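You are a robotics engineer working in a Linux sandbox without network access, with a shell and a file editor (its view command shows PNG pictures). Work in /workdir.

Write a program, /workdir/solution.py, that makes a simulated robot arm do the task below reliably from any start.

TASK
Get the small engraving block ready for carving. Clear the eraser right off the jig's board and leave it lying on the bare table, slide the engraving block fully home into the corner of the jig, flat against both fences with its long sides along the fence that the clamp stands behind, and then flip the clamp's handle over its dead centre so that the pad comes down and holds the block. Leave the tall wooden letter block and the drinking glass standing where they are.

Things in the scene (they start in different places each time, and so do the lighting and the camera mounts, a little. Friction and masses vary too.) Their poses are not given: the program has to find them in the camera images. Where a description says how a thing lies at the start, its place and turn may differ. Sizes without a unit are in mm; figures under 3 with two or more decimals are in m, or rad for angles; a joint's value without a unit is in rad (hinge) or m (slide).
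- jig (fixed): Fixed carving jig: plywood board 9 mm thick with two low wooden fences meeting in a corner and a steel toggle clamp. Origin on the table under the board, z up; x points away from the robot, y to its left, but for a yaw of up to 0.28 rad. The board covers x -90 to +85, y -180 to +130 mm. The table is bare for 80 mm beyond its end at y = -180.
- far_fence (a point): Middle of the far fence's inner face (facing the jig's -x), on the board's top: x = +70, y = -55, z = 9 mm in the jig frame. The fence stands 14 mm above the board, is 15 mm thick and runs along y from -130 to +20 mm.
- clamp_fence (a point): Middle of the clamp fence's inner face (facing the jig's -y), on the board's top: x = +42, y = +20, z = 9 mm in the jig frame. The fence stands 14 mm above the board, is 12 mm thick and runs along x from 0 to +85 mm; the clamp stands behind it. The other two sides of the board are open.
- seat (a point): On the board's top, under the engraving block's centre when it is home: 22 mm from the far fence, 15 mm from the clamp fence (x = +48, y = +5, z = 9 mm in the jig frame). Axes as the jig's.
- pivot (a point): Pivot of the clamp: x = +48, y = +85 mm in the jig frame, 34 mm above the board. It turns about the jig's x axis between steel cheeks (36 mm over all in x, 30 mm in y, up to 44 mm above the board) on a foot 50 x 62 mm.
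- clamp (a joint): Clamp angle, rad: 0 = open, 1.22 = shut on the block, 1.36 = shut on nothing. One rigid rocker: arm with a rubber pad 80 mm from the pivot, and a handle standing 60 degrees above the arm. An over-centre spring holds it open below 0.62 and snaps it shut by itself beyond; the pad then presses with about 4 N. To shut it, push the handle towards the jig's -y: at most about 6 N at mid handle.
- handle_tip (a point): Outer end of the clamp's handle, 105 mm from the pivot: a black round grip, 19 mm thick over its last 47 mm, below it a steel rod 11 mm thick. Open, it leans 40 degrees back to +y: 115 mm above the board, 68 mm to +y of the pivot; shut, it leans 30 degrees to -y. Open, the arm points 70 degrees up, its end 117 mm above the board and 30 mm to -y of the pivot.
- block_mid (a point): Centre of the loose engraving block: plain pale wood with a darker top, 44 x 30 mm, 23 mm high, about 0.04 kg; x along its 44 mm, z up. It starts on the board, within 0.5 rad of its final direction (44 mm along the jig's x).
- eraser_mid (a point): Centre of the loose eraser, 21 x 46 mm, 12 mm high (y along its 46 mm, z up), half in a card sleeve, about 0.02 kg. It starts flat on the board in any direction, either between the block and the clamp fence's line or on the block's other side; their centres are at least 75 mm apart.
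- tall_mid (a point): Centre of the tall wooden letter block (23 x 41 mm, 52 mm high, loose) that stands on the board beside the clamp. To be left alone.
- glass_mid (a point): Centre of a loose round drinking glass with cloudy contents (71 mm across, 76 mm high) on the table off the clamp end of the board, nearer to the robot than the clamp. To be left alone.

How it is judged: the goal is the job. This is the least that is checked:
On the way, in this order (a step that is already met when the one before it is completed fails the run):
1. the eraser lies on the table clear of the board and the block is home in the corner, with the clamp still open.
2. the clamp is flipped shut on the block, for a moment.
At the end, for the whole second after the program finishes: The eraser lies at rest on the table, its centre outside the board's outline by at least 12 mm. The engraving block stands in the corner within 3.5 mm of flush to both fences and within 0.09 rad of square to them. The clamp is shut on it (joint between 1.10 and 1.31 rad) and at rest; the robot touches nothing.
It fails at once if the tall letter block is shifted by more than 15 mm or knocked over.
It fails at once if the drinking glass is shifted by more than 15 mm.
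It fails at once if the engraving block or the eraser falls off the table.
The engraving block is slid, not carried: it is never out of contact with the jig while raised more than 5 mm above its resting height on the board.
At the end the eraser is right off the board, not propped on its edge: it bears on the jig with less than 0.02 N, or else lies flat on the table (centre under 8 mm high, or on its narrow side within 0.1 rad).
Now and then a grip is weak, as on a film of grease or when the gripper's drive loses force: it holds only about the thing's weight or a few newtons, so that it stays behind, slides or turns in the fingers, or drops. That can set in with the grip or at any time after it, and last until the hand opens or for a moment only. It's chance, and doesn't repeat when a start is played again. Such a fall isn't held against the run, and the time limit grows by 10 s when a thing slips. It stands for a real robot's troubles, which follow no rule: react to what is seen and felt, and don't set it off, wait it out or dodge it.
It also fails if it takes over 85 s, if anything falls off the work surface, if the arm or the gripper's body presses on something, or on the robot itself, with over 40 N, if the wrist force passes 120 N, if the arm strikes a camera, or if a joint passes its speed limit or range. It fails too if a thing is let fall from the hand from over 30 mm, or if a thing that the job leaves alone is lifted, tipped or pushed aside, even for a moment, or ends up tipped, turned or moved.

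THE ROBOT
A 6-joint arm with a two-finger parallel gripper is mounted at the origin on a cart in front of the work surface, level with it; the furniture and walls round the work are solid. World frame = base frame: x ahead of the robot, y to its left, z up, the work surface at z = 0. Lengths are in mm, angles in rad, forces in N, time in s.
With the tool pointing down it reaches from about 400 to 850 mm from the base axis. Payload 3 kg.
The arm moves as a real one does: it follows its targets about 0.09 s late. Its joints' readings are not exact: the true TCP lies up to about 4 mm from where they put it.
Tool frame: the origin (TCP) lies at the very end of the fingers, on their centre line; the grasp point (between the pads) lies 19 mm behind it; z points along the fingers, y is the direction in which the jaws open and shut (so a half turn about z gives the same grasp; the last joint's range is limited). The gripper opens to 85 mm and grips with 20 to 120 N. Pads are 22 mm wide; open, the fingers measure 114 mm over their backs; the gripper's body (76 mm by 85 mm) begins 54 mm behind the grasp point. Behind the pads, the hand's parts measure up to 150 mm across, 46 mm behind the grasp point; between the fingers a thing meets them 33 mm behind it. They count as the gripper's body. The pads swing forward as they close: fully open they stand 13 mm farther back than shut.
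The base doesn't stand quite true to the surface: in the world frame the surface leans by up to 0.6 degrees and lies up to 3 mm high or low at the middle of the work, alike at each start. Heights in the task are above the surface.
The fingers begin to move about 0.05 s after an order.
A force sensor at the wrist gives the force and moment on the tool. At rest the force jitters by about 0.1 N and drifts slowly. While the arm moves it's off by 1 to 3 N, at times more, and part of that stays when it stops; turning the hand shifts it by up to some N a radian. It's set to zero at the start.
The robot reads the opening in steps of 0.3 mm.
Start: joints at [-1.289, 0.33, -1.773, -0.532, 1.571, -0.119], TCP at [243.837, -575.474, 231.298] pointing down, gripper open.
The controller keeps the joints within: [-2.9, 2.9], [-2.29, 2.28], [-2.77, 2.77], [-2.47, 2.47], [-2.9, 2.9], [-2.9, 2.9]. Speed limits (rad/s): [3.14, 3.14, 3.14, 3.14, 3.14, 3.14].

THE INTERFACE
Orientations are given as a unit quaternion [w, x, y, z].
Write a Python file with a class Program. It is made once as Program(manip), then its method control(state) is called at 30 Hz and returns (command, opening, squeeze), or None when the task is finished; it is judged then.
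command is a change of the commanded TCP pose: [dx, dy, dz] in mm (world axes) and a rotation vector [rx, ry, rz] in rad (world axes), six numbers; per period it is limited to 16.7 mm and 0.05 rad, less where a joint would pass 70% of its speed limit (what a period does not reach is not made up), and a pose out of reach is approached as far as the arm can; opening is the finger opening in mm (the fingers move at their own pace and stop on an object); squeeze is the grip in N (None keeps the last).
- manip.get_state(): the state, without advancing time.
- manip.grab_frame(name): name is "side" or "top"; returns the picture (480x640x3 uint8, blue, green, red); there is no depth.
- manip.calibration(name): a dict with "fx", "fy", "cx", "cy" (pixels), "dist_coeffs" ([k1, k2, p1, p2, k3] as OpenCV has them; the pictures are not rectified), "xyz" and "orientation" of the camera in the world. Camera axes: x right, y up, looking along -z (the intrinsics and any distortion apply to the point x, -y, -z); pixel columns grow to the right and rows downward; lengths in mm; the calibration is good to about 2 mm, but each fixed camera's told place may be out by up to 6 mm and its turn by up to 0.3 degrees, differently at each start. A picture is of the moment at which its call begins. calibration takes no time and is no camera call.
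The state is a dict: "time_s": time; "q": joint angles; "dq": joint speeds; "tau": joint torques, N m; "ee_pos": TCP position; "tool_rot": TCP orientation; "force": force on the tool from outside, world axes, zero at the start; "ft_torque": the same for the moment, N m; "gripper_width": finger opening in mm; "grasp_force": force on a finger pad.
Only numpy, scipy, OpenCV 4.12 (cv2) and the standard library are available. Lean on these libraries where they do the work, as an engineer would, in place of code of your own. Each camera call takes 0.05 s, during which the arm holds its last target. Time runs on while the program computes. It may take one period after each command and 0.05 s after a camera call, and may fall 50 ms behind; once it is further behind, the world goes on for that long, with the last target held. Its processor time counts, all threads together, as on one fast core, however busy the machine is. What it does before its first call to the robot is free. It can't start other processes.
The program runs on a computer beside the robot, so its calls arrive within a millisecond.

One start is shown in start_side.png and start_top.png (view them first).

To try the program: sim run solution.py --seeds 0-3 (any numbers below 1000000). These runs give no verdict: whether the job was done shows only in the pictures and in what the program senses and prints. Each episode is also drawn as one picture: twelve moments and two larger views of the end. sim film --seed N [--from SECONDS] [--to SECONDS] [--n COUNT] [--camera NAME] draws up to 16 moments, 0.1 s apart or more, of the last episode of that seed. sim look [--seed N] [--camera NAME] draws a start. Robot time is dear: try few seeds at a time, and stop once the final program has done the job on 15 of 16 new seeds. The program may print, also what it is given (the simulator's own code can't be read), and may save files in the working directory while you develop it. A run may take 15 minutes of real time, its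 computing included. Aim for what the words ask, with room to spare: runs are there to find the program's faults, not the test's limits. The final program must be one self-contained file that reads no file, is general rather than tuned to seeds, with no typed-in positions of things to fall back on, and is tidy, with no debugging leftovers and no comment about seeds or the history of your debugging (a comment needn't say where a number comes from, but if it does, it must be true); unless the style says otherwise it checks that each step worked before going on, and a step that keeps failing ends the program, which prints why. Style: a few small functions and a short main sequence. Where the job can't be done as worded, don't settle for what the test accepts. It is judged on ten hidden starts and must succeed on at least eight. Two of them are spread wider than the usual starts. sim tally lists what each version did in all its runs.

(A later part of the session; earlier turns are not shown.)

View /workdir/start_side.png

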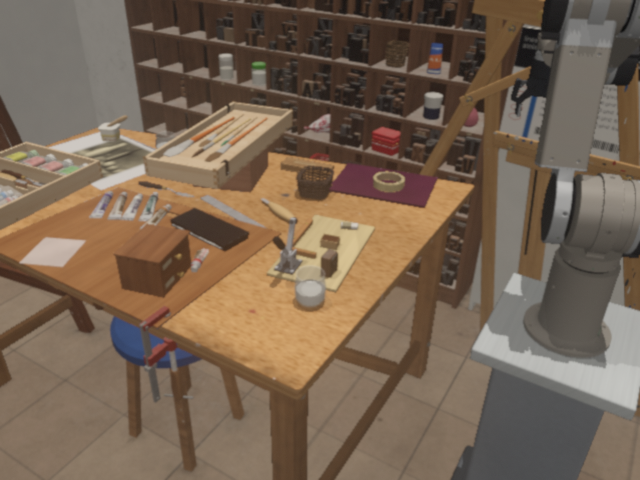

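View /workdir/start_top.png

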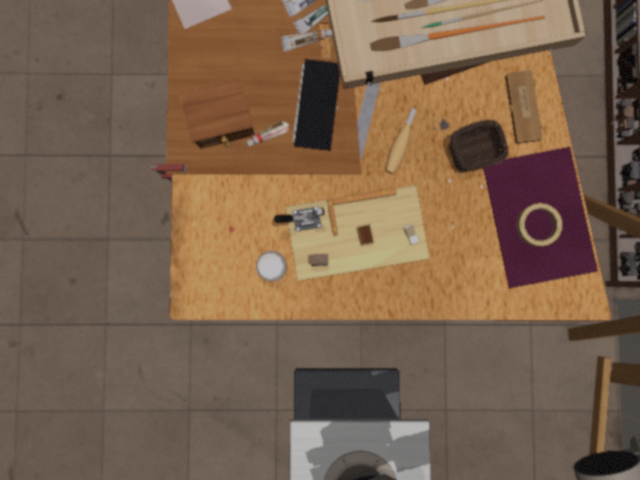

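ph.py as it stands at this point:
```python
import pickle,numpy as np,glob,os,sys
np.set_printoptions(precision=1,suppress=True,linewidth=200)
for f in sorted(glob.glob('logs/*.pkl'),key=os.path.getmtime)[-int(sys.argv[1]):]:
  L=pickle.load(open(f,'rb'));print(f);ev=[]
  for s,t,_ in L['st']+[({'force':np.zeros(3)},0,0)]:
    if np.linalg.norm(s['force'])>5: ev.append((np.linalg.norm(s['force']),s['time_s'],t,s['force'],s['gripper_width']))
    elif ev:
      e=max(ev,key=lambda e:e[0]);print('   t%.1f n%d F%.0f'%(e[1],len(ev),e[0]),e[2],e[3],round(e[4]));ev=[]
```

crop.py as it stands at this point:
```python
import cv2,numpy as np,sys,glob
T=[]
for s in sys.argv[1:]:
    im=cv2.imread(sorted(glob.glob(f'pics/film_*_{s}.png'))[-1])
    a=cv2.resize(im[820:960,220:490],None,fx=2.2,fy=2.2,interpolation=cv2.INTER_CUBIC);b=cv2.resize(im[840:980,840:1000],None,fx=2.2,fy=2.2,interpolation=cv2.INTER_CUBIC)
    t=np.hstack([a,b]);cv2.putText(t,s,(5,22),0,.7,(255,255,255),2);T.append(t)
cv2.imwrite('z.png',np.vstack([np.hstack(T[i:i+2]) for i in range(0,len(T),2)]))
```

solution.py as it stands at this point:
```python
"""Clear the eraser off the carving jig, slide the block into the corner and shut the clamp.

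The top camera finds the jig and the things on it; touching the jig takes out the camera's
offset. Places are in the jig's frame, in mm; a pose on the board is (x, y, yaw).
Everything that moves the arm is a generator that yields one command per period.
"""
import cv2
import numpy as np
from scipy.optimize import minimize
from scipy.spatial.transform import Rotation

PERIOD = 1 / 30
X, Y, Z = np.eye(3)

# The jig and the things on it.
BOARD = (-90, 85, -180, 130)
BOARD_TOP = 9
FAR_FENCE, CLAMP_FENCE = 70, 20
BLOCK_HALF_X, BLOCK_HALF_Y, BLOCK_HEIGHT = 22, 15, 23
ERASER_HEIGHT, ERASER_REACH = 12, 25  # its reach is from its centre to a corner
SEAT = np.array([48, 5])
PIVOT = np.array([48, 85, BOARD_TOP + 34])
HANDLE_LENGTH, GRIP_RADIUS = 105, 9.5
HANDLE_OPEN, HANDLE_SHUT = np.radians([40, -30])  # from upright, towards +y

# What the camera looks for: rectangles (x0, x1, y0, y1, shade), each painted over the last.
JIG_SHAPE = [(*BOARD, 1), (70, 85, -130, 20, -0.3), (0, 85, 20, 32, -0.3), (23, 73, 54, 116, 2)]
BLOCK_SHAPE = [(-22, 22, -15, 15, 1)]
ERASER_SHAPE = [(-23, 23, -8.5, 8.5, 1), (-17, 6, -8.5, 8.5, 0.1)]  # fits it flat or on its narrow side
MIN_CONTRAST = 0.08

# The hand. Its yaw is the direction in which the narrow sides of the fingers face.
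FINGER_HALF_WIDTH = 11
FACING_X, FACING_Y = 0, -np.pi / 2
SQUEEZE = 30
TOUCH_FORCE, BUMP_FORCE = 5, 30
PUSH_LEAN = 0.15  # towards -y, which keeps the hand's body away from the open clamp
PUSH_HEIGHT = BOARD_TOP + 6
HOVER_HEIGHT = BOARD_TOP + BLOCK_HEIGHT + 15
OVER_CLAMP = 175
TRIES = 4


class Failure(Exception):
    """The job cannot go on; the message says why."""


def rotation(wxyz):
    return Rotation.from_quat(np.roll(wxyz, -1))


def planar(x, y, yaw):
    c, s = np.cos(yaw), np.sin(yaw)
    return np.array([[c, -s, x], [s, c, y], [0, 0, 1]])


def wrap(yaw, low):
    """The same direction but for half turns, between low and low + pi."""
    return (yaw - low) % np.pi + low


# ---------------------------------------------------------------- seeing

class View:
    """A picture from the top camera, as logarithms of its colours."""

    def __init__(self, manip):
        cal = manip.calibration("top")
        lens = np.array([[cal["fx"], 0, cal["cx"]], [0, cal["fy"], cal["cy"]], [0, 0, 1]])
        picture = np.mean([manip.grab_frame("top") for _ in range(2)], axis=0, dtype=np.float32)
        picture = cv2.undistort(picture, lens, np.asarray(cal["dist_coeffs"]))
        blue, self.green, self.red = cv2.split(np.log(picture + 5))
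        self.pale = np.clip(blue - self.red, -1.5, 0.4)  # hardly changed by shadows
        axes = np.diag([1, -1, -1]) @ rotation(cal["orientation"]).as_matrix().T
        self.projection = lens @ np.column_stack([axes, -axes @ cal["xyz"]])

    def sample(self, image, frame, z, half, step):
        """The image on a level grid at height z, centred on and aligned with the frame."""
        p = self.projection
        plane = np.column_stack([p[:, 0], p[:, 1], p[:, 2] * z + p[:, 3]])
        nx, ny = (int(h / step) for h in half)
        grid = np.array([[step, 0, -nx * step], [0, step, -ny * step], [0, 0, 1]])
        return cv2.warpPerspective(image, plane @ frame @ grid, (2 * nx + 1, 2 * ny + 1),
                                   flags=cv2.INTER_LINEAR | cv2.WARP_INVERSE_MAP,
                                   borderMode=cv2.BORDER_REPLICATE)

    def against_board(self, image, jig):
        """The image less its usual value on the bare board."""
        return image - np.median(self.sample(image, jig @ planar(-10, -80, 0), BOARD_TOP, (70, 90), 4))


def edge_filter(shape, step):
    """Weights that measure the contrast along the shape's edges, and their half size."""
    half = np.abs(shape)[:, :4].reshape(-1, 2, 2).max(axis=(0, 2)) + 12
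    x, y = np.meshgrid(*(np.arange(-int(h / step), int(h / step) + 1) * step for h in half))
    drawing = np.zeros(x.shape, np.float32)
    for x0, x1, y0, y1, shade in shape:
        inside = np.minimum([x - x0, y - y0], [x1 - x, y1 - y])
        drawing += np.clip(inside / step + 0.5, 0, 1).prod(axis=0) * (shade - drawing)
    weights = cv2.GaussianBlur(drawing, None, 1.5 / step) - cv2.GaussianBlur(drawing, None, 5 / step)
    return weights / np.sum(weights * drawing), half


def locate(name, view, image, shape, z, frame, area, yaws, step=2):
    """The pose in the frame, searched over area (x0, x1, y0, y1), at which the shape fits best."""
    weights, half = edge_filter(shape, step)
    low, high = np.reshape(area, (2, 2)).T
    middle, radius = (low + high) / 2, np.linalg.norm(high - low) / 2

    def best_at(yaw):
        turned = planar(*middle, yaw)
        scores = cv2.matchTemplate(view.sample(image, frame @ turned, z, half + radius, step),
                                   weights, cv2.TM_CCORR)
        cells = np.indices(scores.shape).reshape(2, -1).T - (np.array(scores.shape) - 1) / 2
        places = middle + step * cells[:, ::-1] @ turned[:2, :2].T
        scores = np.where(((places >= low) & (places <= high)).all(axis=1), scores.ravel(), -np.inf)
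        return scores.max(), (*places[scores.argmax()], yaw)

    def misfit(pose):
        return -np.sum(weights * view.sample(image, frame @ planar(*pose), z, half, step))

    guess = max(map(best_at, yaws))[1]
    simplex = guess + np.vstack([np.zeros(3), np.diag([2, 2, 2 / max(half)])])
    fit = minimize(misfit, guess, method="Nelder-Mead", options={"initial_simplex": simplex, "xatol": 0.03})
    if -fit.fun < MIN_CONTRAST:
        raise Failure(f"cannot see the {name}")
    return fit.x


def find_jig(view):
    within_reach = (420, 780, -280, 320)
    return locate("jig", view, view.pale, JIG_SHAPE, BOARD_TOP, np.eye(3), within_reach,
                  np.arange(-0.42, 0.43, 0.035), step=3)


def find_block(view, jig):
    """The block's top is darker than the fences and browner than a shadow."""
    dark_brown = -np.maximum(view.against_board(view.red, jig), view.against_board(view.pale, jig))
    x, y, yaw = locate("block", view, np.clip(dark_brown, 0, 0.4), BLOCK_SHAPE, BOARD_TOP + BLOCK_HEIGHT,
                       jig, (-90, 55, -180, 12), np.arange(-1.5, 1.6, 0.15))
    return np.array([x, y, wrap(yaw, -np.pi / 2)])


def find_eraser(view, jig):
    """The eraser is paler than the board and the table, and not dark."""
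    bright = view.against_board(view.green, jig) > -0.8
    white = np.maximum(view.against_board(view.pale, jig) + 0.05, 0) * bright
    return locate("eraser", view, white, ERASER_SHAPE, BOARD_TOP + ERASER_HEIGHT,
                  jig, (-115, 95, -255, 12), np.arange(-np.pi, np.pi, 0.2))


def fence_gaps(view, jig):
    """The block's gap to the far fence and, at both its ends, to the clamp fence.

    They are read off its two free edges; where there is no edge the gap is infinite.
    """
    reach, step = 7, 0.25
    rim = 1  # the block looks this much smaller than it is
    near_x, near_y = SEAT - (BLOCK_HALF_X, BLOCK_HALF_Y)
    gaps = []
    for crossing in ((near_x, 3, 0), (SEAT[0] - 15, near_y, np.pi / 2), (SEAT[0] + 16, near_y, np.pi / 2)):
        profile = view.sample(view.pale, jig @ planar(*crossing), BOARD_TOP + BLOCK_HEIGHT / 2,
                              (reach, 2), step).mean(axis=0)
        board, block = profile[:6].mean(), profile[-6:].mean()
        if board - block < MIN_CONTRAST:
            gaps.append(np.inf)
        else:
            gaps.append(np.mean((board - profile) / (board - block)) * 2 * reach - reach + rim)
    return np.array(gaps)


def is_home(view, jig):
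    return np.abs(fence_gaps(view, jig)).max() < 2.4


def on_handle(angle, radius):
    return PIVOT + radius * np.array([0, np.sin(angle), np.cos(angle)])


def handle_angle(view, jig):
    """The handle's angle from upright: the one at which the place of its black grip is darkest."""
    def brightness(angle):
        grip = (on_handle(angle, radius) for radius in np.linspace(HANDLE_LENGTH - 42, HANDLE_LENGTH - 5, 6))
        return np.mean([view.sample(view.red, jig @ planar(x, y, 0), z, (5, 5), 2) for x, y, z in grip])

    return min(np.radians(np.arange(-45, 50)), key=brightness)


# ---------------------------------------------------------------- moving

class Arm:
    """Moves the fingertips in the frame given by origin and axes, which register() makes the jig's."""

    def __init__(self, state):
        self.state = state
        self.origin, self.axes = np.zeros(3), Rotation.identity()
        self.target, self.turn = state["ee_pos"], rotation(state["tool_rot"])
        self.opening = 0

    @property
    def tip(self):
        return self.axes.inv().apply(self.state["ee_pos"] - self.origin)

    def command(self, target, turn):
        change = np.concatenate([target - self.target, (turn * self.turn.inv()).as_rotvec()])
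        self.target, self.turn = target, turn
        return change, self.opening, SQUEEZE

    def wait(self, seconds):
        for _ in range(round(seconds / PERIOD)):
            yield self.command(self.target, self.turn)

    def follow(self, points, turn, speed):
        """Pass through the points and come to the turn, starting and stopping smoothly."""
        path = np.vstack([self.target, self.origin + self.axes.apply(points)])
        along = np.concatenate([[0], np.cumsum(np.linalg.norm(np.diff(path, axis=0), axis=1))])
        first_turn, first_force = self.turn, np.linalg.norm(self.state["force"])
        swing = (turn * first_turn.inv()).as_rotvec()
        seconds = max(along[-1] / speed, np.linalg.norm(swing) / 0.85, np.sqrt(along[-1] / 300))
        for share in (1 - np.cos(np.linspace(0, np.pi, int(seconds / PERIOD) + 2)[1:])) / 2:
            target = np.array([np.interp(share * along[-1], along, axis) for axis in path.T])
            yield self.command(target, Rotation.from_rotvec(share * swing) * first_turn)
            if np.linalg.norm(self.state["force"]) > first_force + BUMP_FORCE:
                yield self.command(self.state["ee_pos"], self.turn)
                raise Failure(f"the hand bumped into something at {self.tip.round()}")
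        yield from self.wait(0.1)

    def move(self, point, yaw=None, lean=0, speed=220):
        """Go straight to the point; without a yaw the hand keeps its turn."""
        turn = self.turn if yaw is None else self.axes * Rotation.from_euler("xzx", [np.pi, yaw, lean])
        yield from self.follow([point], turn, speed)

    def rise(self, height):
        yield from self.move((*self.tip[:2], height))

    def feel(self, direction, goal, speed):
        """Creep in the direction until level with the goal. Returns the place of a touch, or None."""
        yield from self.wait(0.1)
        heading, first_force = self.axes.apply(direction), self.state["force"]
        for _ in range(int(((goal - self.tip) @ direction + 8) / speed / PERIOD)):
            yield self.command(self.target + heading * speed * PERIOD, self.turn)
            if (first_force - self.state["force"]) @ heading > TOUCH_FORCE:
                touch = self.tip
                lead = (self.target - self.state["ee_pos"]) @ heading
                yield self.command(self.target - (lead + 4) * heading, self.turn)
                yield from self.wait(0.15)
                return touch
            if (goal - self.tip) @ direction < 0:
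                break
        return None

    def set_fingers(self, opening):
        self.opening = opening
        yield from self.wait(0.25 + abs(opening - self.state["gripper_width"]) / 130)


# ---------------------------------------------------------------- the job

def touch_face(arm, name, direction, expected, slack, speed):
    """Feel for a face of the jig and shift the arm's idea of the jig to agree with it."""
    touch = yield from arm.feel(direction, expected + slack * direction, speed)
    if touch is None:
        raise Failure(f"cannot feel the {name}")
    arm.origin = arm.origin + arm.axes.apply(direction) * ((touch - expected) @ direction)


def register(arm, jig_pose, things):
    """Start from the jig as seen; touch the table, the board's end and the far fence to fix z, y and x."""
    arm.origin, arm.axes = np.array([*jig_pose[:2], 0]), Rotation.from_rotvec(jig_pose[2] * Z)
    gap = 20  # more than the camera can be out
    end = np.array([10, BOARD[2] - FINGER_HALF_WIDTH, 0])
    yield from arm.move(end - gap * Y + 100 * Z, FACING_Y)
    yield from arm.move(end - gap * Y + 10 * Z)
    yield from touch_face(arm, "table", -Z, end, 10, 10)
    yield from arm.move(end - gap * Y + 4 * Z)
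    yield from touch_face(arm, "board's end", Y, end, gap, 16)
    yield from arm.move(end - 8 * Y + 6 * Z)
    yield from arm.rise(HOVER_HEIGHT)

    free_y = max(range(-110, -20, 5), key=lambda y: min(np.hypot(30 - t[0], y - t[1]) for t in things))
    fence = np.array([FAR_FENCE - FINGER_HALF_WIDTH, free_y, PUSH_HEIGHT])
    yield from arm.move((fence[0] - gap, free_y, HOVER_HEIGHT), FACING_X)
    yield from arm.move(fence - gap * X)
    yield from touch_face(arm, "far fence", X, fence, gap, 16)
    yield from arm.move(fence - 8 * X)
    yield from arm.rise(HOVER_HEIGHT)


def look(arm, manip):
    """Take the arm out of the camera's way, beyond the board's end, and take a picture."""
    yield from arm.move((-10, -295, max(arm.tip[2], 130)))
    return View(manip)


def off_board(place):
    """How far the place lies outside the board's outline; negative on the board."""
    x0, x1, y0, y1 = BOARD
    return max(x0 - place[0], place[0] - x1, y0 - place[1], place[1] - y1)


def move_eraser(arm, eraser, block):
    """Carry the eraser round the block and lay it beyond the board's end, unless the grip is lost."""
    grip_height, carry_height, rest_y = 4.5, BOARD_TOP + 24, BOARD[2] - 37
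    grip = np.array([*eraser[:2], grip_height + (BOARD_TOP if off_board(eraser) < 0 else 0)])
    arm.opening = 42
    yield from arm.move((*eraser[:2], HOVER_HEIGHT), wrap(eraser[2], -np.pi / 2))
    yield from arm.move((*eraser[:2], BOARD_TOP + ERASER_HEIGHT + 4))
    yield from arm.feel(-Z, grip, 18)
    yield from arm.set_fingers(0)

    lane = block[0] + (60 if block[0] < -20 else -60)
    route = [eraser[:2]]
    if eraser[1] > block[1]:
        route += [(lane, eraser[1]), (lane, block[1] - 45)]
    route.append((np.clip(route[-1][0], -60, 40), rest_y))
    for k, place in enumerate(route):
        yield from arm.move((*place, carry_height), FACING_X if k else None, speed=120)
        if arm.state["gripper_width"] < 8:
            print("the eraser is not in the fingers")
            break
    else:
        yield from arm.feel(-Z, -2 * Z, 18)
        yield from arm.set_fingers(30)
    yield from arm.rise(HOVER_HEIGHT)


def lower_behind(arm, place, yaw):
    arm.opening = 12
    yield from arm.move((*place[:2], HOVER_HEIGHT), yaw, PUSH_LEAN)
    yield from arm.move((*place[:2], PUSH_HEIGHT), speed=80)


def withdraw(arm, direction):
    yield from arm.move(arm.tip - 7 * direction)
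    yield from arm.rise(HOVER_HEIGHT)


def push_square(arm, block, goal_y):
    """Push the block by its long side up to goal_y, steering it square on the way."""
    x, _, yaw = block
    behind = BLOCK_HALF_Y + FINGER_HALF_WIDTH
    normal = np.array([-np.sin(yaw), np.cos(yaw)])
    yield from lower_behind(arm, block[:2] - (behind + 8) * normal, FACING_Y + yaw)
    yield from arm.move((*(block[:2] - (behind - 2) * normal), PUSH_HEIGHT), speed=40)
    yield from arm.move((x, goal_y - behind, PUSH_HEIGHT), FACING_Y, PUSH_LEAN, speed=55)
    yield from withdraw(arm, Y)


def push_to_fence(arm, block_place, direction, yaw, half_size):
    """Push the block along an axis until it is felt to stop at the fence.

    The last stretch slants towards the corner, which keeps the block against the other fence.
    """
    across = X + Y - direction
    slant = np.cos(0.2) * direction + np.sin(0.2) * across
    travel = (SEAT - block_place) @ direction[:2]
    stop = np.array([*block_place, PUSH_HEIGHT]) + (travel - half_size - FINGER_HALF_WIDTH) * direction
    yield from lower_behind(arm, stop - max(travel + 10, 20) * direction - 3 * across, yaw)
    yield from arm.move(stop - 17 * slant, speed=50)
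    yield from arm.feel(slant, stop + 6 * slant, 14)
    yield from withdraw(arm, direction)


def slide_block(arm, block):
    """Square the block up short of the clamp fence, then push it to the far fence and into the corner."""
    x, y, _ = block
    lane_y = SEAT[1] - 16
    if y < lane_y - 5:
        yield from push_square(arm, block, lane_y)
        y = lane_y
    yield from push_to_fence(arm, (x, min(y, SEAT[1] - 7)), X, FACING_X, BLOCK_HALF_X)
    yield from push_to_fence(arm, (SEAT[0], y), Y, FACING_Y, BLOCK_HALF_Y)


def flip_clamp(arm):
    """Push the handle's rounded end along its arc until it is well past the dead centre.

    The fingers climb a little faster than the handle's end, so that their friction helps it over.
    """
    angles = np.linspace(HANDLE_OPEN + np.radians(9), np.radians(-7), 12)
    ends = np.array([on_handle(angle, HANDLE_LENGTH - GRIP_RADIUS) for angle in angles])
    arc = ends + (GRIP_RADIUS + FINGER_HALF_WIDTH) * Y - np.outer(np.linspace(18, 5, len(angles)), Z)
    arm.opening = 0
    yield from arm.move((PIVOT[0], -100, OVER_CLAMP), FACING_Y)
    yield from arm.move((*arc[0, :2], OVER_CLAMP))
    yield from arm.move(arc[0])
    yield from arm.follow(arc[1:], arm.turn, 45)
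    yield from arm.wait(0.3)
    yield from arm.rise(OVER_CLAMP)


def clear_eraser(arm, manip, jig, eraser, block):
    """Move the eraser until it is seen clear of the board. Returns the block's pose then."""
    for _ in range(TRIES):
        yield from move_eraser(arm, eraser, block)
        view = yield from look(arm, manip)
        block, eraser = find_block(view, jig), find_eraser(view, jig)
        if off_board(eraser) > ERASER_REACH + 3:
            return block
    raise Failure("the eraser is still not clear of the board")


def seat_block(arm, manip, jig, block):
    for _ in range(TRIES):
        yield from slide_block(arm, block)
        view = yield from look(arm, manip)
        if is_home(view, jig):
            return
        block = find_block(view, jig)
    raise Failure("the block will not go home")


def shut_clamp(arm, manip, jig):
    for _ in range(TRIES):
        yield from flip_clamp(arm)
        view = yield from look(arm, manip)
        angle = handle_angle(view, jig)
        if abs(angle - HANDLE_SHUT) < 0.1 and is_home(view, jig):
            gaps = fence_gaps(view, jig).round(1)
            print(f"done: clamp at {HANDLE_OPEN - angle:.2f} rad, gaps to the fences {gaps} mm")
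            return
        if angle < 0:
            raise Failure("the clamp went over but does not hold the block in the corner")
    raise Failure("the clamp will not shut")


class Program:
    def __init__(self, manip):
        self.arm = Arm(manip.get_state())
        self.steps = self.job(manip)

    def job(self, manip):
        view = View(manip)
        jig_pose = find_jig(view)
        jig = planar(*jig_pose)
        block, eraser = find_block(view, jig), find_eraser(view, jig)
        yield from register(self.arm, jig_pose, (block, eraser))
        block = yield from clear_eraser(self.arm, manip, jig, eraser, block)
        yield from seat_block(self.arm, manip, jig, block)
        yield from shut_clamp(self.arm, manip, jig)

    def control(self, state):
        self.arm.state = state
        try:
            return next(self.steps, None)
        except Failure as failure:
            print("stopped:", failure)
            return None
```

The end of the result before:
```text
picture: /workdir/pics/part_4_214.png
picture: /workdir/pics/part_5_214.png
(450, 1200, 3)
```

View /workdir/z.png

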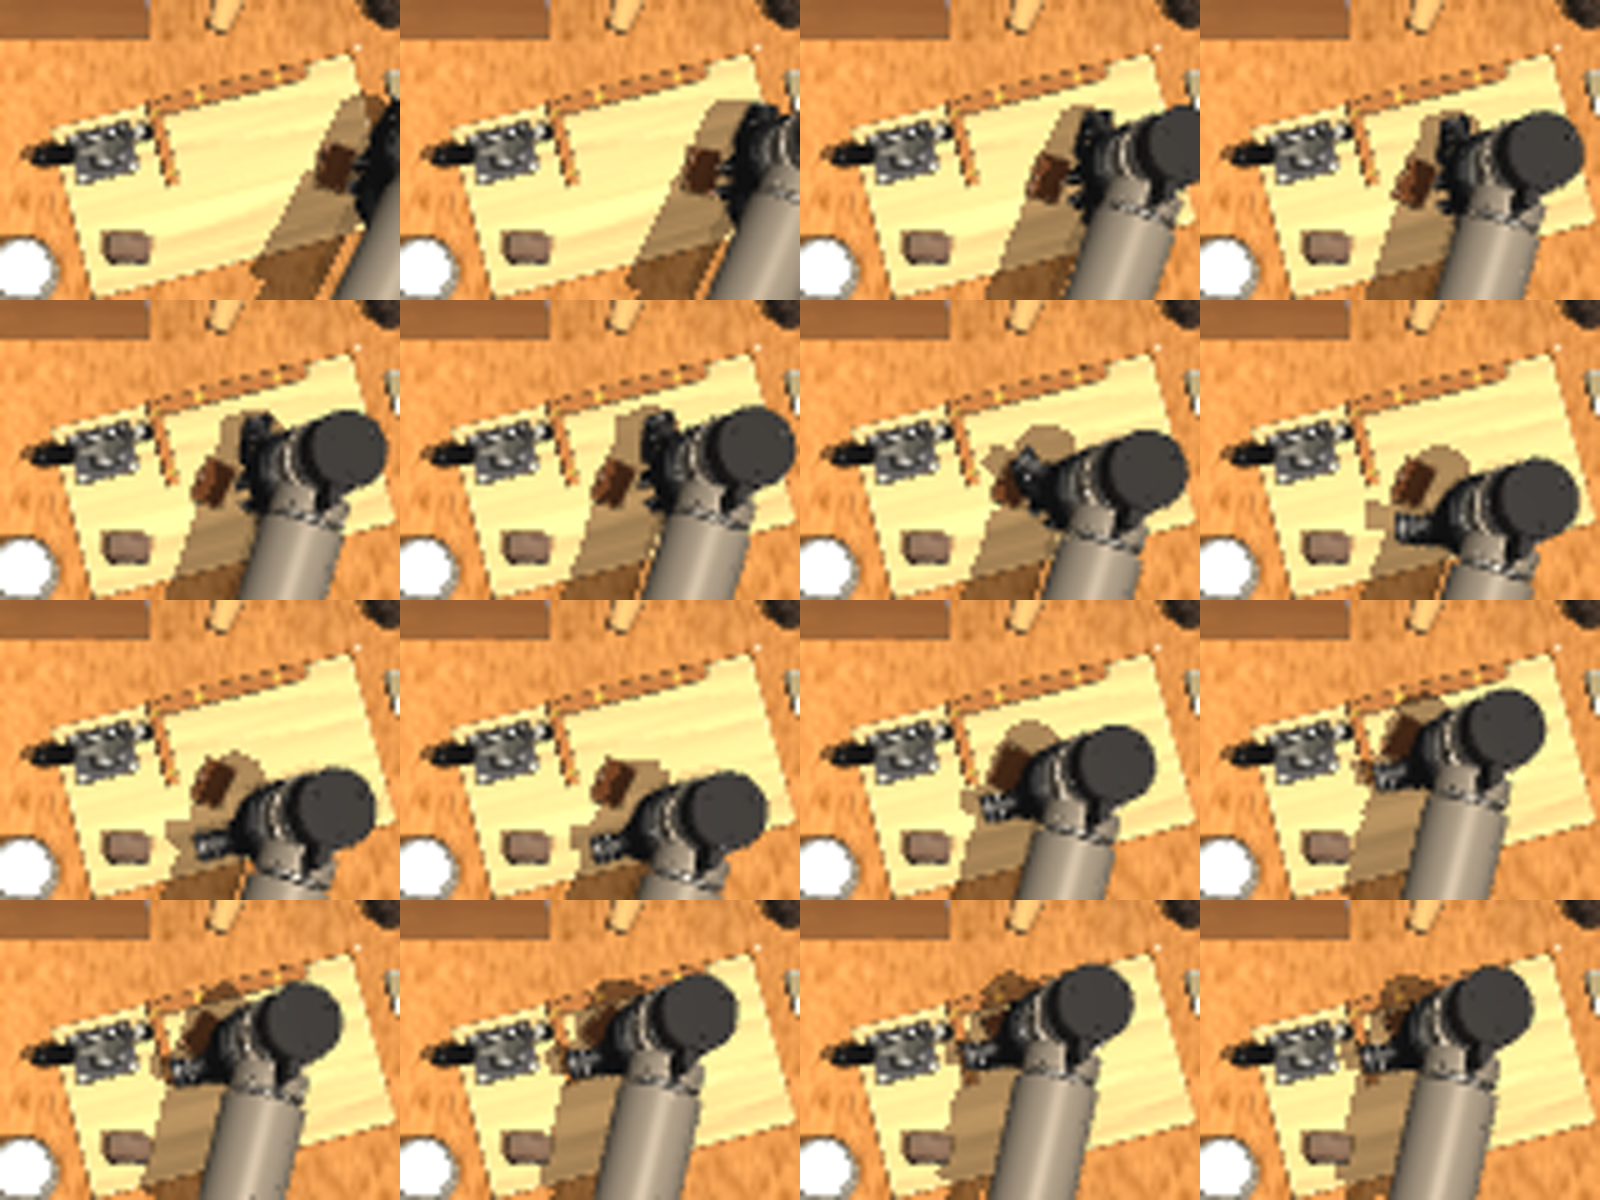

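```bash
cd /workdir; python3 - <<'E'
s=open('solution.py').read()
def rep(a,b):
    global s
    assert s.count(a)==1,a
    s=s.replace(a,b)
a=s.index('def lower_behind');b=s.index('def flip_clamp')
s=s[:a]+'''def push(arm, block, direction, goal, opening):
    """Lower the fingers behind the block and push it along X or Y until it is level with the goal.

    A turned block is met square on and steered round in a curve; the fingers sit a little
    towards the outside of that curve, so that it cannot pivot away on one of them.
    """
    def turned(angle):
        return planar(0, 0, angle) @ direction

    facing = FACING_X if direction is X else FACING_Y
    centre = np.array([*block[:2], PUSH_HEIGHT])
    travel = (goal - centre) @ direction
    yaw = block[2] if travel > 0 else 0
    behind = BLOCK_HALF @ direction + FINGER_HALF_WIDTH
    contact = centre - behind * turned(yaw) + 8 * yaw * turned(yaw + np.pi / 2)
    start = contact - 10 * turned(yaw)
    arm.opening = opening
    yield from arm.move((*start[:2], HOVER_HEIGHT), facing + yaw, PUSH_LEAN)
    yield from arm.move(start, speed=45)
    if travel > 0:
        squared = contact + min(80 * abs(yaw), travel) * turned(yaw / 2)
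        yield from arm.move(contact, speed=40)
        yield from arm.move(squared, facing, PUSH_LEAN, speed=40)
        yield from arm.move(squared + ((goal - squared) @ direction - behind) * direction, speed=55)


def withdraw(arm, direction):
    yield from arm.move(arm.tip - 7 * direction)
    yield from arm.rise(HOVER_HEIGHT)


def push_to_fence(arm, block, direction):
    """Push the block until it stops. Returns the fingertips' place if that was flat on the fence.

    The last stretch slants towards the corner, which keeps the block against the other fence.
    """
    slant = np.cos(0.2) * direction + np.sin(0.2) * (X + Y - direction)
    stop = (SEAT - BLOCK_HALF) @ direction - FINGER_HALF_WIDTH
    yield from push(arm, block, direction, SEAT - 12 * direction, opening=12)
    touch = yield from arm.feel(slant, arm.tip + (stop + 5 - arm.tip @ direction) * slant, 14)
    yield from withdraw(arm, direction)
    return touch if touch is not None and abs(touch @ direction - stop) < 2.5 else None


def slide_block(arm, block):
    """Bring the block up short of the clamp fence or, if it is there, on into the corner."""
    x, y, yaw = block
    if abs(yaw) > 1:
        raise Failure("the block is turned too far to be steered square")
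    short_of_fence = SEAT - 16 * Y
    if y < short_of_fence[1] - 8:
        yield from push(arm, block, Y, short_of_fence, opening=20)
        yield from withdraw(arm, Y)
        return
    clear_y = min(y, SEAT[1] - 10)  # keeps the fingers off the clamp fence
    touch = yield from push_to_fence(arm, (x, clear_y, yaw), X)
    if touch is not None:
        yield from push_to_fence(arm, (SEAT[0] - 3, touch[1], 0), Y)


'''+s[b:]
rep('BLOCK_HALF_X, BLOCK_HALF_Y, BLOCK_HEIGHT = 22, 15, 23','BLOCK_HALF, BLOCK_HEIGHT = np.array([22, 15, 0]), 23')
rep('SEAT = np.array([48, 5])','SEAT = np.array([48, 5, BOARD_TOP])')
rep('near_x, near_y = SEAT - (BLOCK_HALF_X, BLOCK_HALF_Y)','near_x, near_y, _ = SEAT - BLOCK_HALF')
rep('FAR_FENCE, CLAMP_FENCE = 70, 20','FAR_FENCE = 70')
rep('''block):
    for _ in range(TRIES):
        yield from slide_block''','''block):
    """Push the block, looking at it afresh after each go, until it is seen to be home."""
    for _ in range(TRIES):
        yield from slide_block''')
rep('''jig):
    for _ in range(TRIES):
        yield from flip''','''jig):
    """Flip the handle until the clamp is seen shut on the block."""
    for _ in range(TRIES):
        yield from flip''')
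open('solution.py','w').write(s)
E
cat solution.py tail.py > dev.py; sim run dev.py --seeds 214,9,5 | grep -v -e drawn -e printed -e 'see jig' -e 'see eraser' -e '-0. -0. -1'; python3 ph.py 3
```

```text
seed 214: ran (53.25 s, 0.13 s of it while the program computed)
  peaks (forces smoothed over 0.04 s; joint_speed as a share of its limit): {'wrist_N': 28.83, 'joint_speed': 0.44}
     see block [ -26.48 -132.99   -0.5 ]
     feel 6.6 [0. 1. 0.] [   9.85 -189.4     4.68]
     feel 11.5 [1. 0. 0.] [ 61.51 -85.13  15.41]
     see block [ -26.94 -132.87   -0.51]
     gaps [inf inf inf]
     see block [-26.24  -9.29   0.  ]
     feel 36.1 [0.98 0.2  0.  ] [15.32 -7.12 15.46]
     feel 41.5 [0.2  0.98 0.  ] [ 47.51 -20.39  15.57]
     gaps [-0.12 -0.46 -0.18]
     handle -27.0
     gaps [-0.02 -0.29 -0.02]
     gaps [-0.02 -0.29 -0.02]
    done: clamp at 1.17 rad, gaps to the fences [-0.  -0.3 -0. ] mm
     log 19843 q3min -2.25 q6 -1.19 1.45 enderr [-0.11 -0.73  2.91]
seed 9: ran (47.83 s, 0.35 s of it while the program computed)
  peaks (forces smoothed over 0.04 s; joint_speed as a share of its limit): {'wrist_N': 34.65, 'joint_speed': 0.51}
     see block [-11.21 -36.06   0.41]
     feel 6.9 [0. 1. 0.] [   9.79 -194.52    4.44]
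     feel 11.2 [1. 0. 0.] [  52.07 -110.31   15.59]
     see block [-11.15 -36.1    0.41]
     gaps [inf inf inf]
     see block [ -7.05 -10.91   0.  ]
     feel 30.5 [0.98 0.2  0.  ] [15.28 -8.62 15.43]
     feel 36.1 [0.2  0.98 0.  ] [ 46.31 -20.16  14.51]
     gaps [ 0.49 -1.39 -0.93]
     handle -28.0
     gaps [ 0.82 -1.15 -0.6 ]
     gaps [ 0.82 -1.15 -0.6 ]
    done: clamp at 1.19 rad, gaps to the fences [ 0.8 -1.1 -0.6] mm
     log 9371 q3min -2.25 q6 -0.56 1.77 enderr [-0.3  -0.33  1.3 ]
seed 5: ran (50.44 s, 0.12 s of it while the program computed)
  peaks (forces smoothed over 0.04 s; joint_speed as a share of its limit): {'wrist_N': 26.17, 'joint_speed': 0.48}
     see block [-52.1  -45.19  -0.46]
     feel 6.3 [0. 1. 0.] [   9.84 -193.29    4.48]
     feel 11.2 [1. 0. 0.] [ 60.44 -85.09  15.39]
     see block [-52.13 -45.24  -0.46]
     gaps [inf inf inf]
     see block [-54.88 -10.18   0.01]
     feel 33.2 [0.98 0.2  0.  ] [15.16 -8.18 15.55]
     feel 38.7 [0.2  0.98 0.  ] [ 48.23 -20.21  16.01]
     gaps [-0.16 -0.45 -0.28]
     handle -28.0
     gaps [-0.36 -0.42 -0.77]
     gaps [-0.36 -0.42 -0.77]
    done: clamp at 1.19 rad, gaps to the fences [-0.4 -0.4 -0.8] mm
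     log 33124 q3min -2.56 q6 -0.98 1.87 enderr [-0.36 -0.19  1.41]
3 run
logs/9371.pkl
   t5.2 n3 F21 [   9.5 -211.     0.1] [-13.    3.1  16.6] 0
   t6.7 n7 F7 [   9.7 -194.5    4.5] [ 1.9 -5.4 -3.2] 0
   t11.0 n3 F25 [  52.2 -110.3   15.4] [-19.6  -1.9  15.7] 0
   t14.1 n1 F8 [ -53.  -140.9   11.8] [-3.8  0.8  6.7] 19
   t17.5 n2 F39 [ -53.  -217.9    2.7] [-23.7   6.2  29.7] 19
   t30.4 n3 F39 [15.3 -8.6 15.4] [-28.6  -8.7  25.7] 12
   t36.0 n9 F10 [ 46.5 -20.1  14.6] [-1.9 -9.7 -1.3] 12
   t42.1 n1 F5 [ 47.8 162.4 105.7] [-2.4  4.5 -0.3] 0
   t42.2 n1 F5 [ 47.9 157.3 109.8] [-2.7  4.6  0.5] 0
logs/19843.pkl
   t4.6 n3 F22 [   9.8 -211.1    0.3] [-11.2   7.8  16.7] 0
   t6.6 n7 F12 [   9.8 -189.3    4.8] [ 4.6 -9.1 -5.7] 0
   t11.4 n3 F29 [ 61.6 -85.2  15.3] [-22.6  -1.8  17.5] 0
   t14.6 n1 F6 [-24.8 -37.5  11.8] [-1.6 -0.   5.8] 19
   t19.8 n3 F15 [  33.3 -217.7    3.4] [-6.9  1.5 13.2] 19
   t36.0 n3 F32 [15.4 -7.1 15.4] [-23.6  -5.8  21.1] 12
   t41.4 n8 F7 [ 47.5 -20.3  15.6] [-1.1 -7.2 -0.4] 12
logs/33124.pkl
   t4.6 n2 F19 [  10.  -211.4   -0.4] [-10.3   6.4  14.5] 0
   t6.2 n3 F8 [   9.8 -193.2    4.5] [ 0.9 -6.9 -2.9] 0
   t11.0 n3 F31 [ 60.5 -85.1  15.3] [-23.4   1.9  20.3] 0
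   t14.3 n1 F7 [ -52.5 -129.    11.8] [-2.7  0.4  6.2] 19
   t18.1 n2 F13 [ -52.4 -217.4   -0.2] [-1.1  0.2 13.3] 20
   t21.3 n1 F5 [ -39.4 -177.8   87.9] [4.7 0.9 2.2] 20
   t33.1 n3 F22 [15.2 -8.1 15.4] [-16.9  -2.   14.7] 12
   t38.6 n8 F12 [ 48.3 -20.1  16. ] [ -5.7 -10.2   2.4] 12
   t45.0 n5 F6 [ 47.9 153.6 112.6] [-2.7  5.4  0.6] 0
```

```bash
cd /workdir; sim run solution.py --seeds 300-307 | grep -v -e drawn -e printed; python3 crop.py 300 301 302 303 304 305 306 307
```

View /workdir/z.png

```text
seed 300: ran (54.22 s, 0.32 s of it while the program computed)
  peaks (forces smoothed over 0.04 s; joint_speed as a share of its limit): {'wrist_N': 29.33, 'joint_speed': 0.45}
    done: clamp at 1.24 rad, gaps to the fences [ 0.6 -0.3 -0.5] mm
seed 301: ran (56.63 s, 0.33 s of it while the program computed)
  peaks (forces smoothed over 0.04 s; joint_speed as a share of its limit): {'wrist_N': 31.33, 'joint_speed': 0.44}
    done: clamp at 1.19 rad, gaps to the fences [-1.   0.4 -0.2] mm
seed 302: ran (53.41 s, 0.28 s of it while the program computed)
  peaks (forces smoothed over 0.04 s; joint_speed as a share of its limit): {'wrist_N': 23.97, 'joint_speed': 0.49}
    the eraser is not in the fingers
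    done: clamp at 1.20 rad, gaps to the fences [-0.4 -0.3 -0.2] mm
seed 303: ran (51.35 s, 0.28 s of it while the program computed)
  peaks (forces smoothed over 0.04 s; joint_speed as a share of its limit): {'wrist_N': 22.1, 'joint_speed': 0.44}
    done: clamp at 1.20 rad, gaps to the fences [ 1.2  0.1 -0. ] mm
seed 304: ran (49.36 s, 0.09 s of it while the program computed)
  peaks (forces smoothed over 0.04 s; joint_speed as a share of its limit): {'wrist_N': 26.16, 'joint_speed': 0.48}
    done: clamp at 1.19 rad, gaps to the fences [ 0.9 -0.6 -0.6] mm
seed 305: ran (58.48 s, 0.15 s of it while the program computed)
  peaks (forces smoothed over 0.04 s; joint_speed as a share of its limit): {'wrist_N': 24.23, 'joint_speed': 0.45}
    the eraser is not in the fingers
    done: clamp at 1.15 rad, gaps to the fences [ 0.1 -0.4 -0.1] mm
seed 306: ran (52.82 s, 0.05 s of it while the program computed)
  peaks (forces smoothed over 0.04 s; joint_speed as a share of its limit): {'wrist_N': 27.88, 'joint_speed': 0.43}
    done: clamp at 1.20 rad, gaps to the fences [ 0.8  0.2 -0.3] mm
seed 307: ran (51.08 s, 0.15 s of it while the program computed)
  peaks (forces smoothed over 0.04 s; joint_speed as a share of its limit): {'wrist_N': 24.29, 'joint_speed': 0.43}
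    done: clamp at 1.20 rad, gaps to the fences [-1.1 -0.7 -0.3] mm
8 run
```

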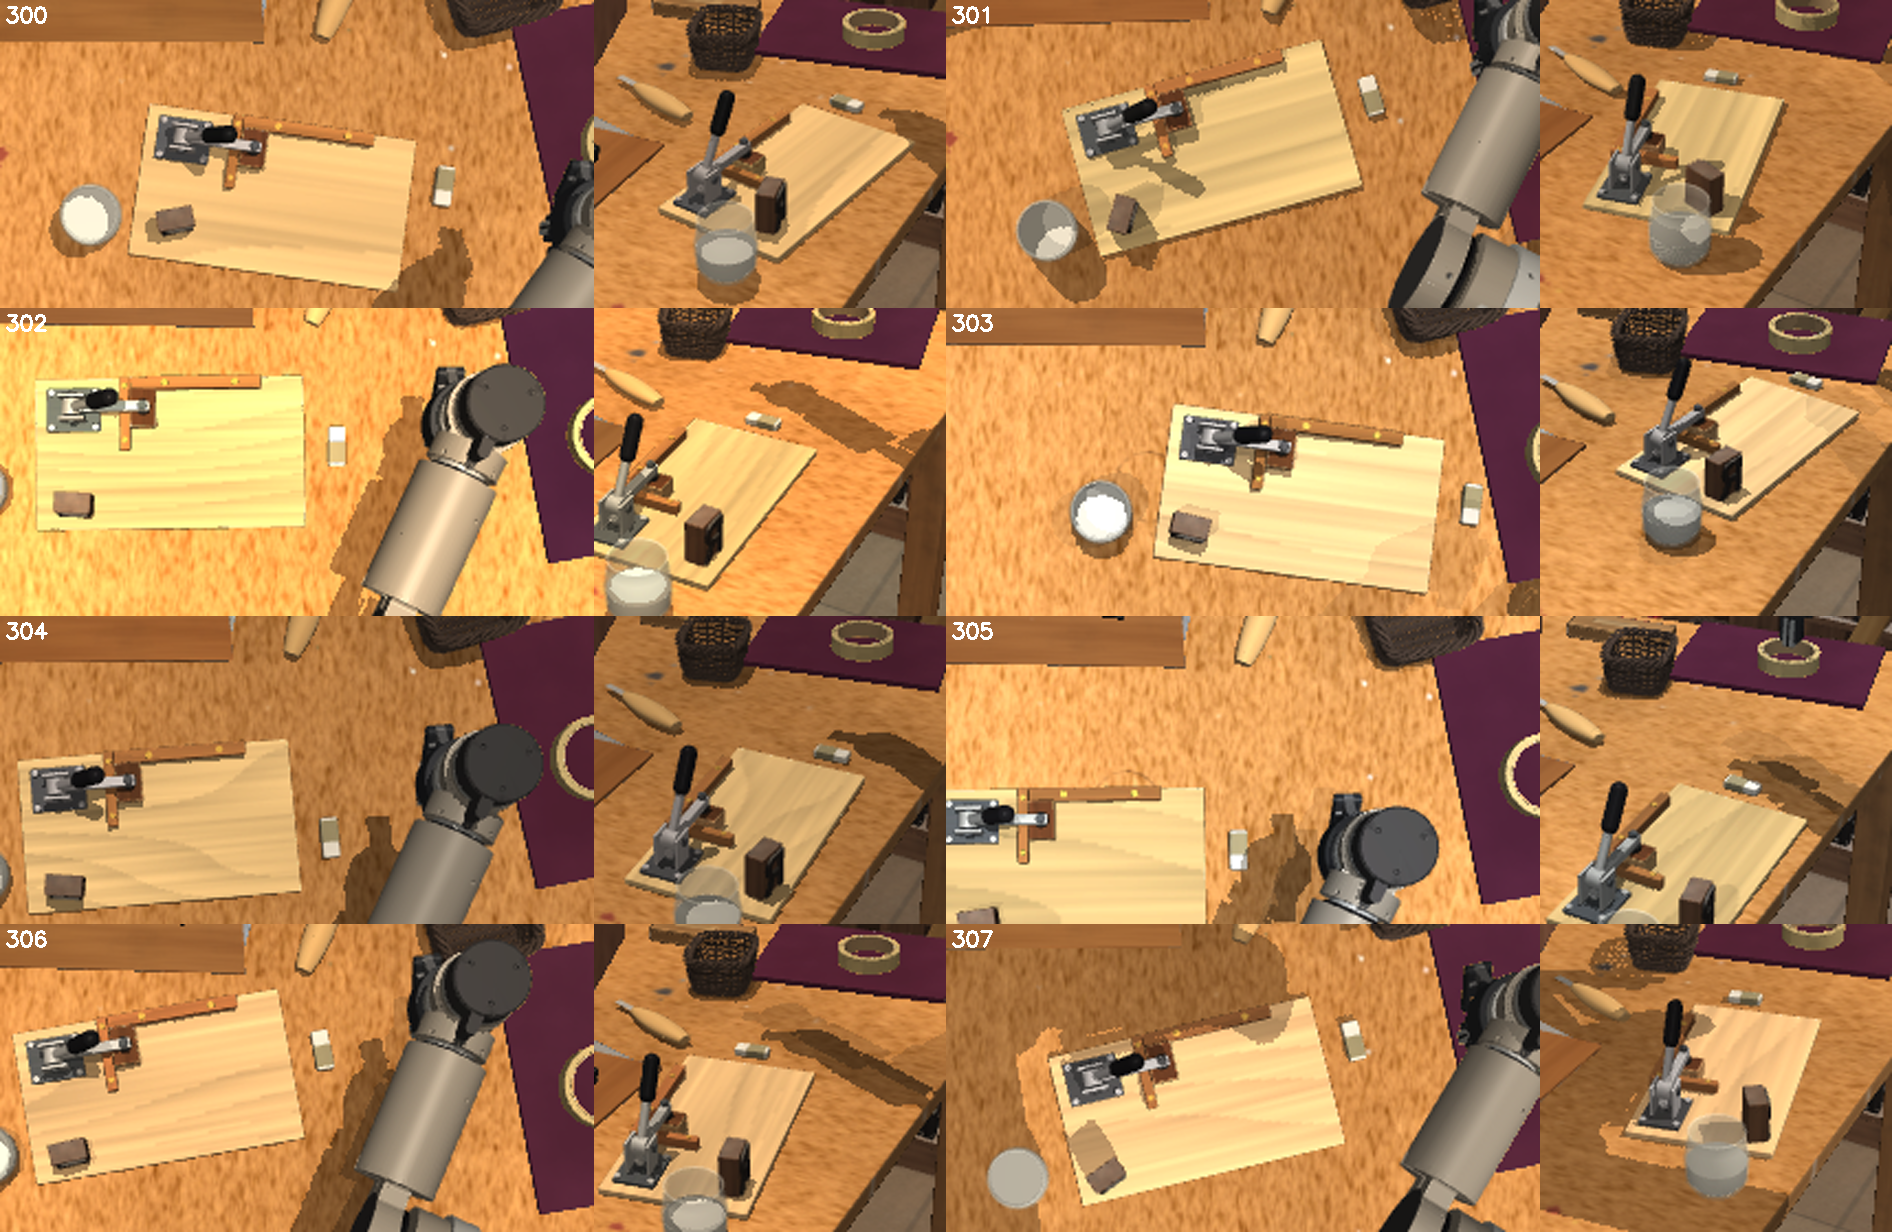

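```bash
cd /workdir; sim run solution.py --seeds 308-315 | grep -v -e drawn -e printed; python3 crop.py 308 309 310 311 312 313 314 315; sim tally | tail -3; sed -n 1,50p solution.py; grep -n -i -e seed -e 'open(' solution.py; wc -l solution.py
```

View /workdir/z.png

```text
seed 308: ran (50.77 s, 0.27 s of it while the program computed)
  peaks (forces smoothed over 0.04 s; joint_speed as a share of its limit): {'wrist_N': 29.15, 'joint_speed': 0.49}
    done: clamp at 1.20 rad, gaps to the fences [0.2 0.5 0.4] mm
seed 309: ran (49.64 s, 0.31 s of it while the program computed)
  peaks (forces smoothed over 0.04 s; joint_speed as a share of its limit): {'wrist_N': 24.24, 'joint_speed': 0.47}
    done: clamp at 1.20 rad, gaps to the fences [-0.3 -0.2 -0.4] mm
seed 310: ran (50.95 s, 0.22 s of it while the program computed)
  peaks (forces smoothed over 0.04 s; joint_speed as a share of its limit): {'wrist_N': 26.55, 'joint_speed': 0.48}
    done: clamp at 1.19 rad, gaps to the fences [-0.5 -0.2  0. ] mm
seed 311: ran (48.53 s, 0.23 s of it while the program computed)
  peaks (forces smoothed over 0.04 s; joint_speed as a share of its limit): {'wrist_N': 23.0, 'joint_speed': 0.46}
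    done: clamp at 1.20 rad, gaps to the fences [-0.1 -0.  -0.1] mm
seed 312: ran (52.69 s, 0.06 s of it while the program computed)
  peaks (forces smoothed over 0.04 s; joint_speed as a share of its limit): {'wrist_N': 27.88, 'joint_speed': 0.47}
    done: clamp at 1.19 rad, gaps to the fences [-0.1 -0.8 -0.2] mm
seed 313: ran (52.22 s, 0.08 s of it while the program computed)
  peaks (forces smoothed over 0.04 s; joint_speed as a share of its limit): {'wrist_N': 25.7, 'joint_speed': 0.45}
    done: clamp at 1.17 rad, gaps to the fences [-0.3 -0.1 -0.8] mm
seed 314: ran (50.42 s, 0.25 s of it while the program computed)
  peaks (forces smoothed over 0.04 s; joint_speed as a share of its limit): {'wrist_N': 21.8, 'joint_speed': 0.47}
    done: clamp at 1.20 rad, gaps to the fences [ 0.3 -0.3 -0. ] mm
seed 315: ran (48.58 s, 0.24 s of it while the program computed)
  peaks (forces smoothed over 0.04 s; joint_speed as a share of its limit): {'wrist_N': 31.36, 'joint_speed': 0.49}
    done: clamp at 1.17 rad, gaps to the fences [-0.8 -0.7 -0.6] mm
8 run
version 9, solution.py: 16 runs, on seeds 200-215; peak wrist force 80 N, highest fall 1 mm, largest shift of a thing to be left alone 0 mm
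version 10, dev.py: 3 runs, on seeds 5,9,214; peak wrist force 35 N, highest fall 0 mm, largest shift of a thing to be left alone 0 mm
version 11, solution.py as it stands: 16 runs, on seeds 300-315; peak wrist force 31 N, highest fall 1 mm, largest shift of a thing to be left alone 0 mm
"""Clear the eraser off the carving jig, slide the block into the corner and shut the clamp.

The top camera finds the jig and the things on it; touching the jig takes out the camera's
offset. Places are in the jig's frame, in mm; a pose on the board is (x, y, yaw).
Everything that moves the arm is a generator that yields one command per period.
"""
import cv2
import numpy as np
from scipy.optimize import minimize
from scipy.spatial.transform import Rotation

PERIOD = 1 / 30
X, Y, Z = np.eye(3)

# The jig and the things on it.
BOARD = (-90, 85, -180, 130)
BOARD_TOP = 9
FAR_FENCE = 70
BLOCK_HALF, BLOCK_HEIGHT = np.array([22, 15, 0]), 23
ERASER_HEIGHT, ERASER_REACH = 12, 25  # its reach is from its centre to a corner
SEAT = np.array([48, 5, BOARD_TOP])
PIVOT = np.array([48, 85, BOARD_TOP + 34])
HANDLE_LENGTH, GRIP_RADIUS = 105, 9.5
HANDLE_OPEN, HANDLE_SHUT = np.radians([40, -30])  # from upright, towards +y

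# What the camera looks for: rectangles (x0, x1, y0, y1, shade), each painted over the last.
JIG_SHAPE = [(*BOARD, 1), (70, 85, -130, 20, -0.3), (0, 85, 20, 32, -0.3), (23, 73, 54, 116, 2)]
BLOCK_SHAPE = [(-22, 22, -15, 15, 1)]
ERASER_SHAPE = [(-23, 23, -8.5, 8.5, 1), (-17, 6, -8.5, 8.5, 0.1)]  # fits it flat or on its narrow side
MIN_CONTRAST = 0.08

# The hand. Its yaw is the direction in which the narrow sides of the fingers face.
FINGER_HALF_WIDTH = 11
FACING_X, FACING_Y = 0, -np.pi / 2
SQUEEZE = 30
TOUCH_FORCE, BUMP_FORCE = 5, 30
PUSH_LEAN = 0.15  # towards -y, which keeps the hand's body away from the open clamp
PUSH_HEIGHT = BOARD_TOP + 6
HOVER_HEIGHT = BOARD_TOP + BLOCK_HEIGHT + 15
OVER_CLAMP = 175
TRIES = 4


class Failure(Exception):
    """The job cannot go on; the message says why."""


def rotation(wxyz):
    return Rotation.from_quat(np.roll(wxyz, -1))

462 solution.py
```

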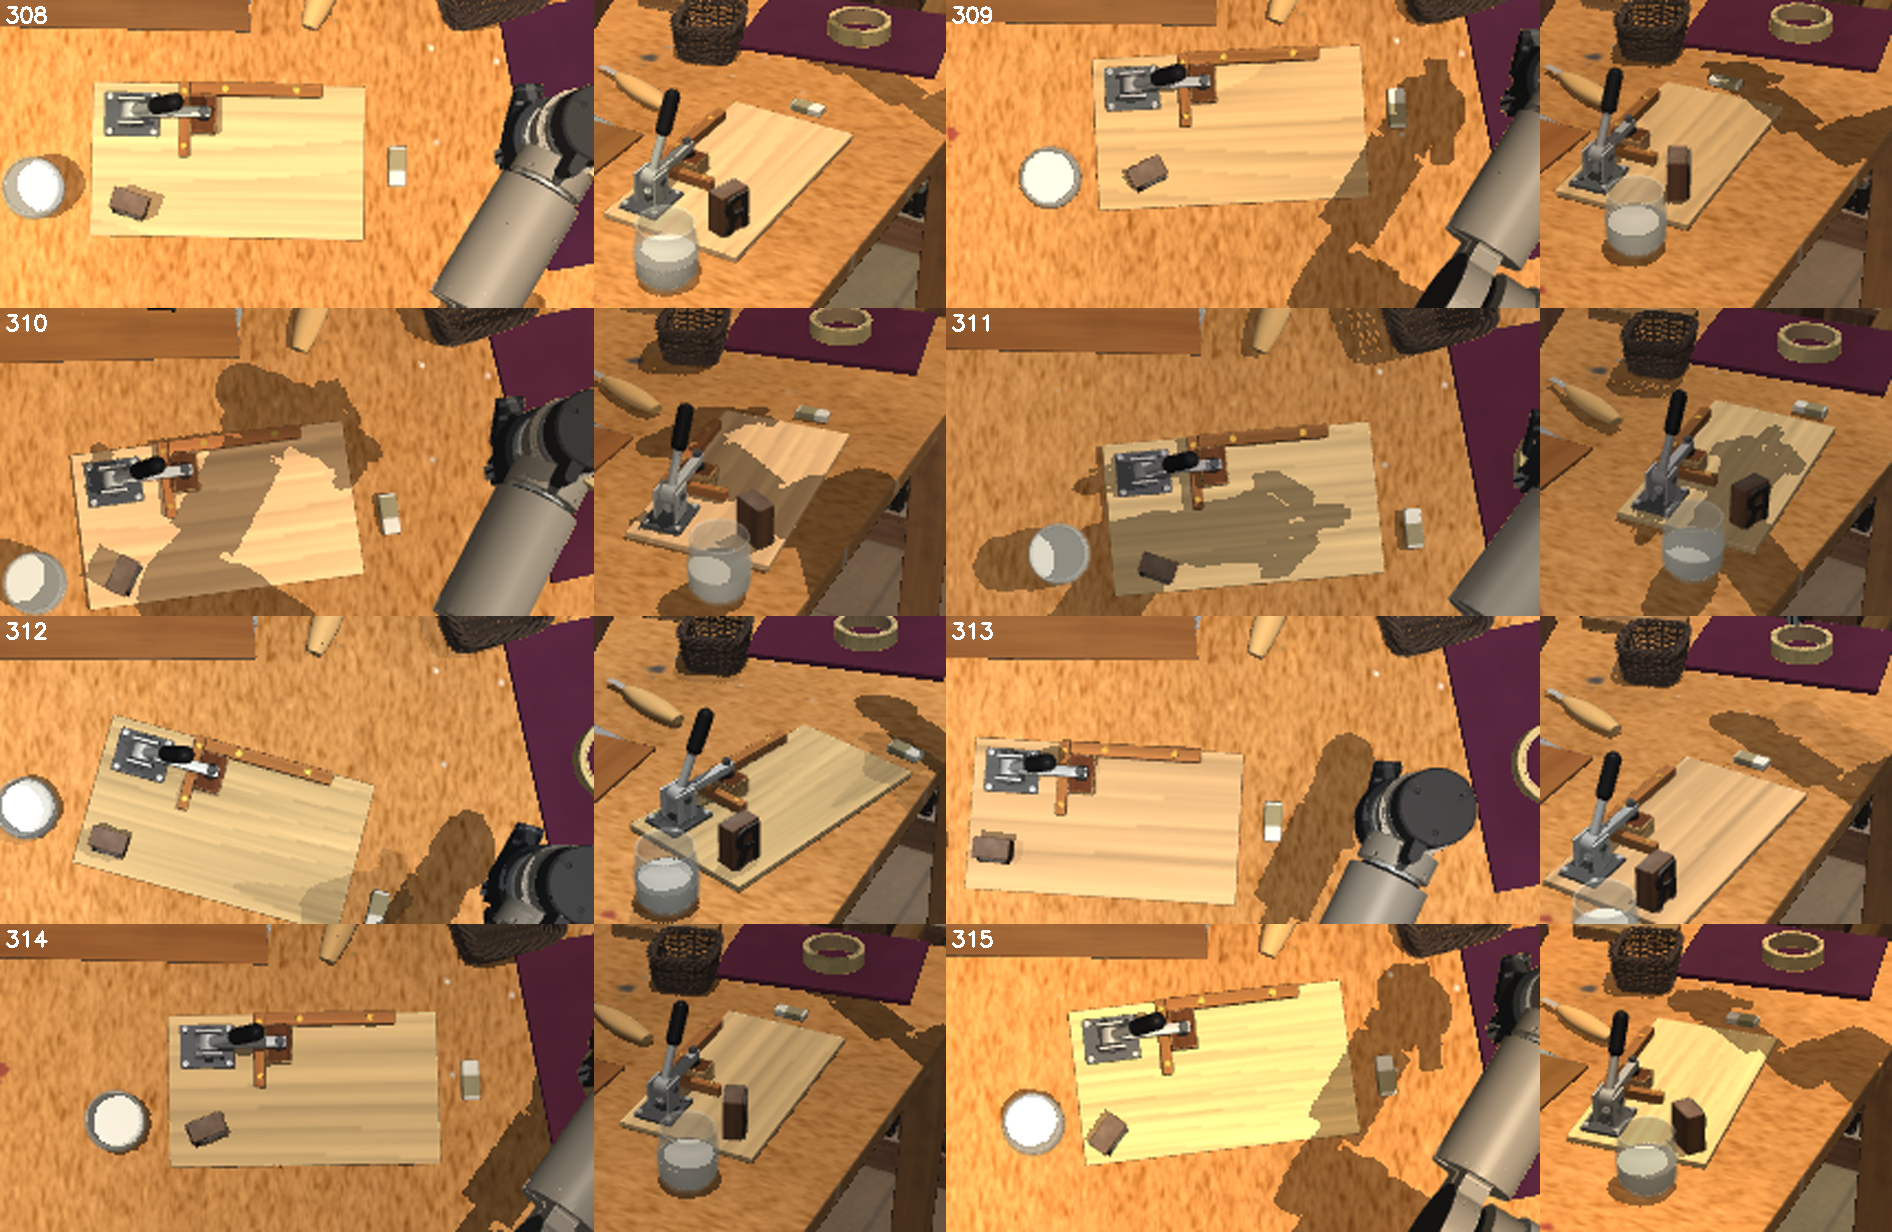

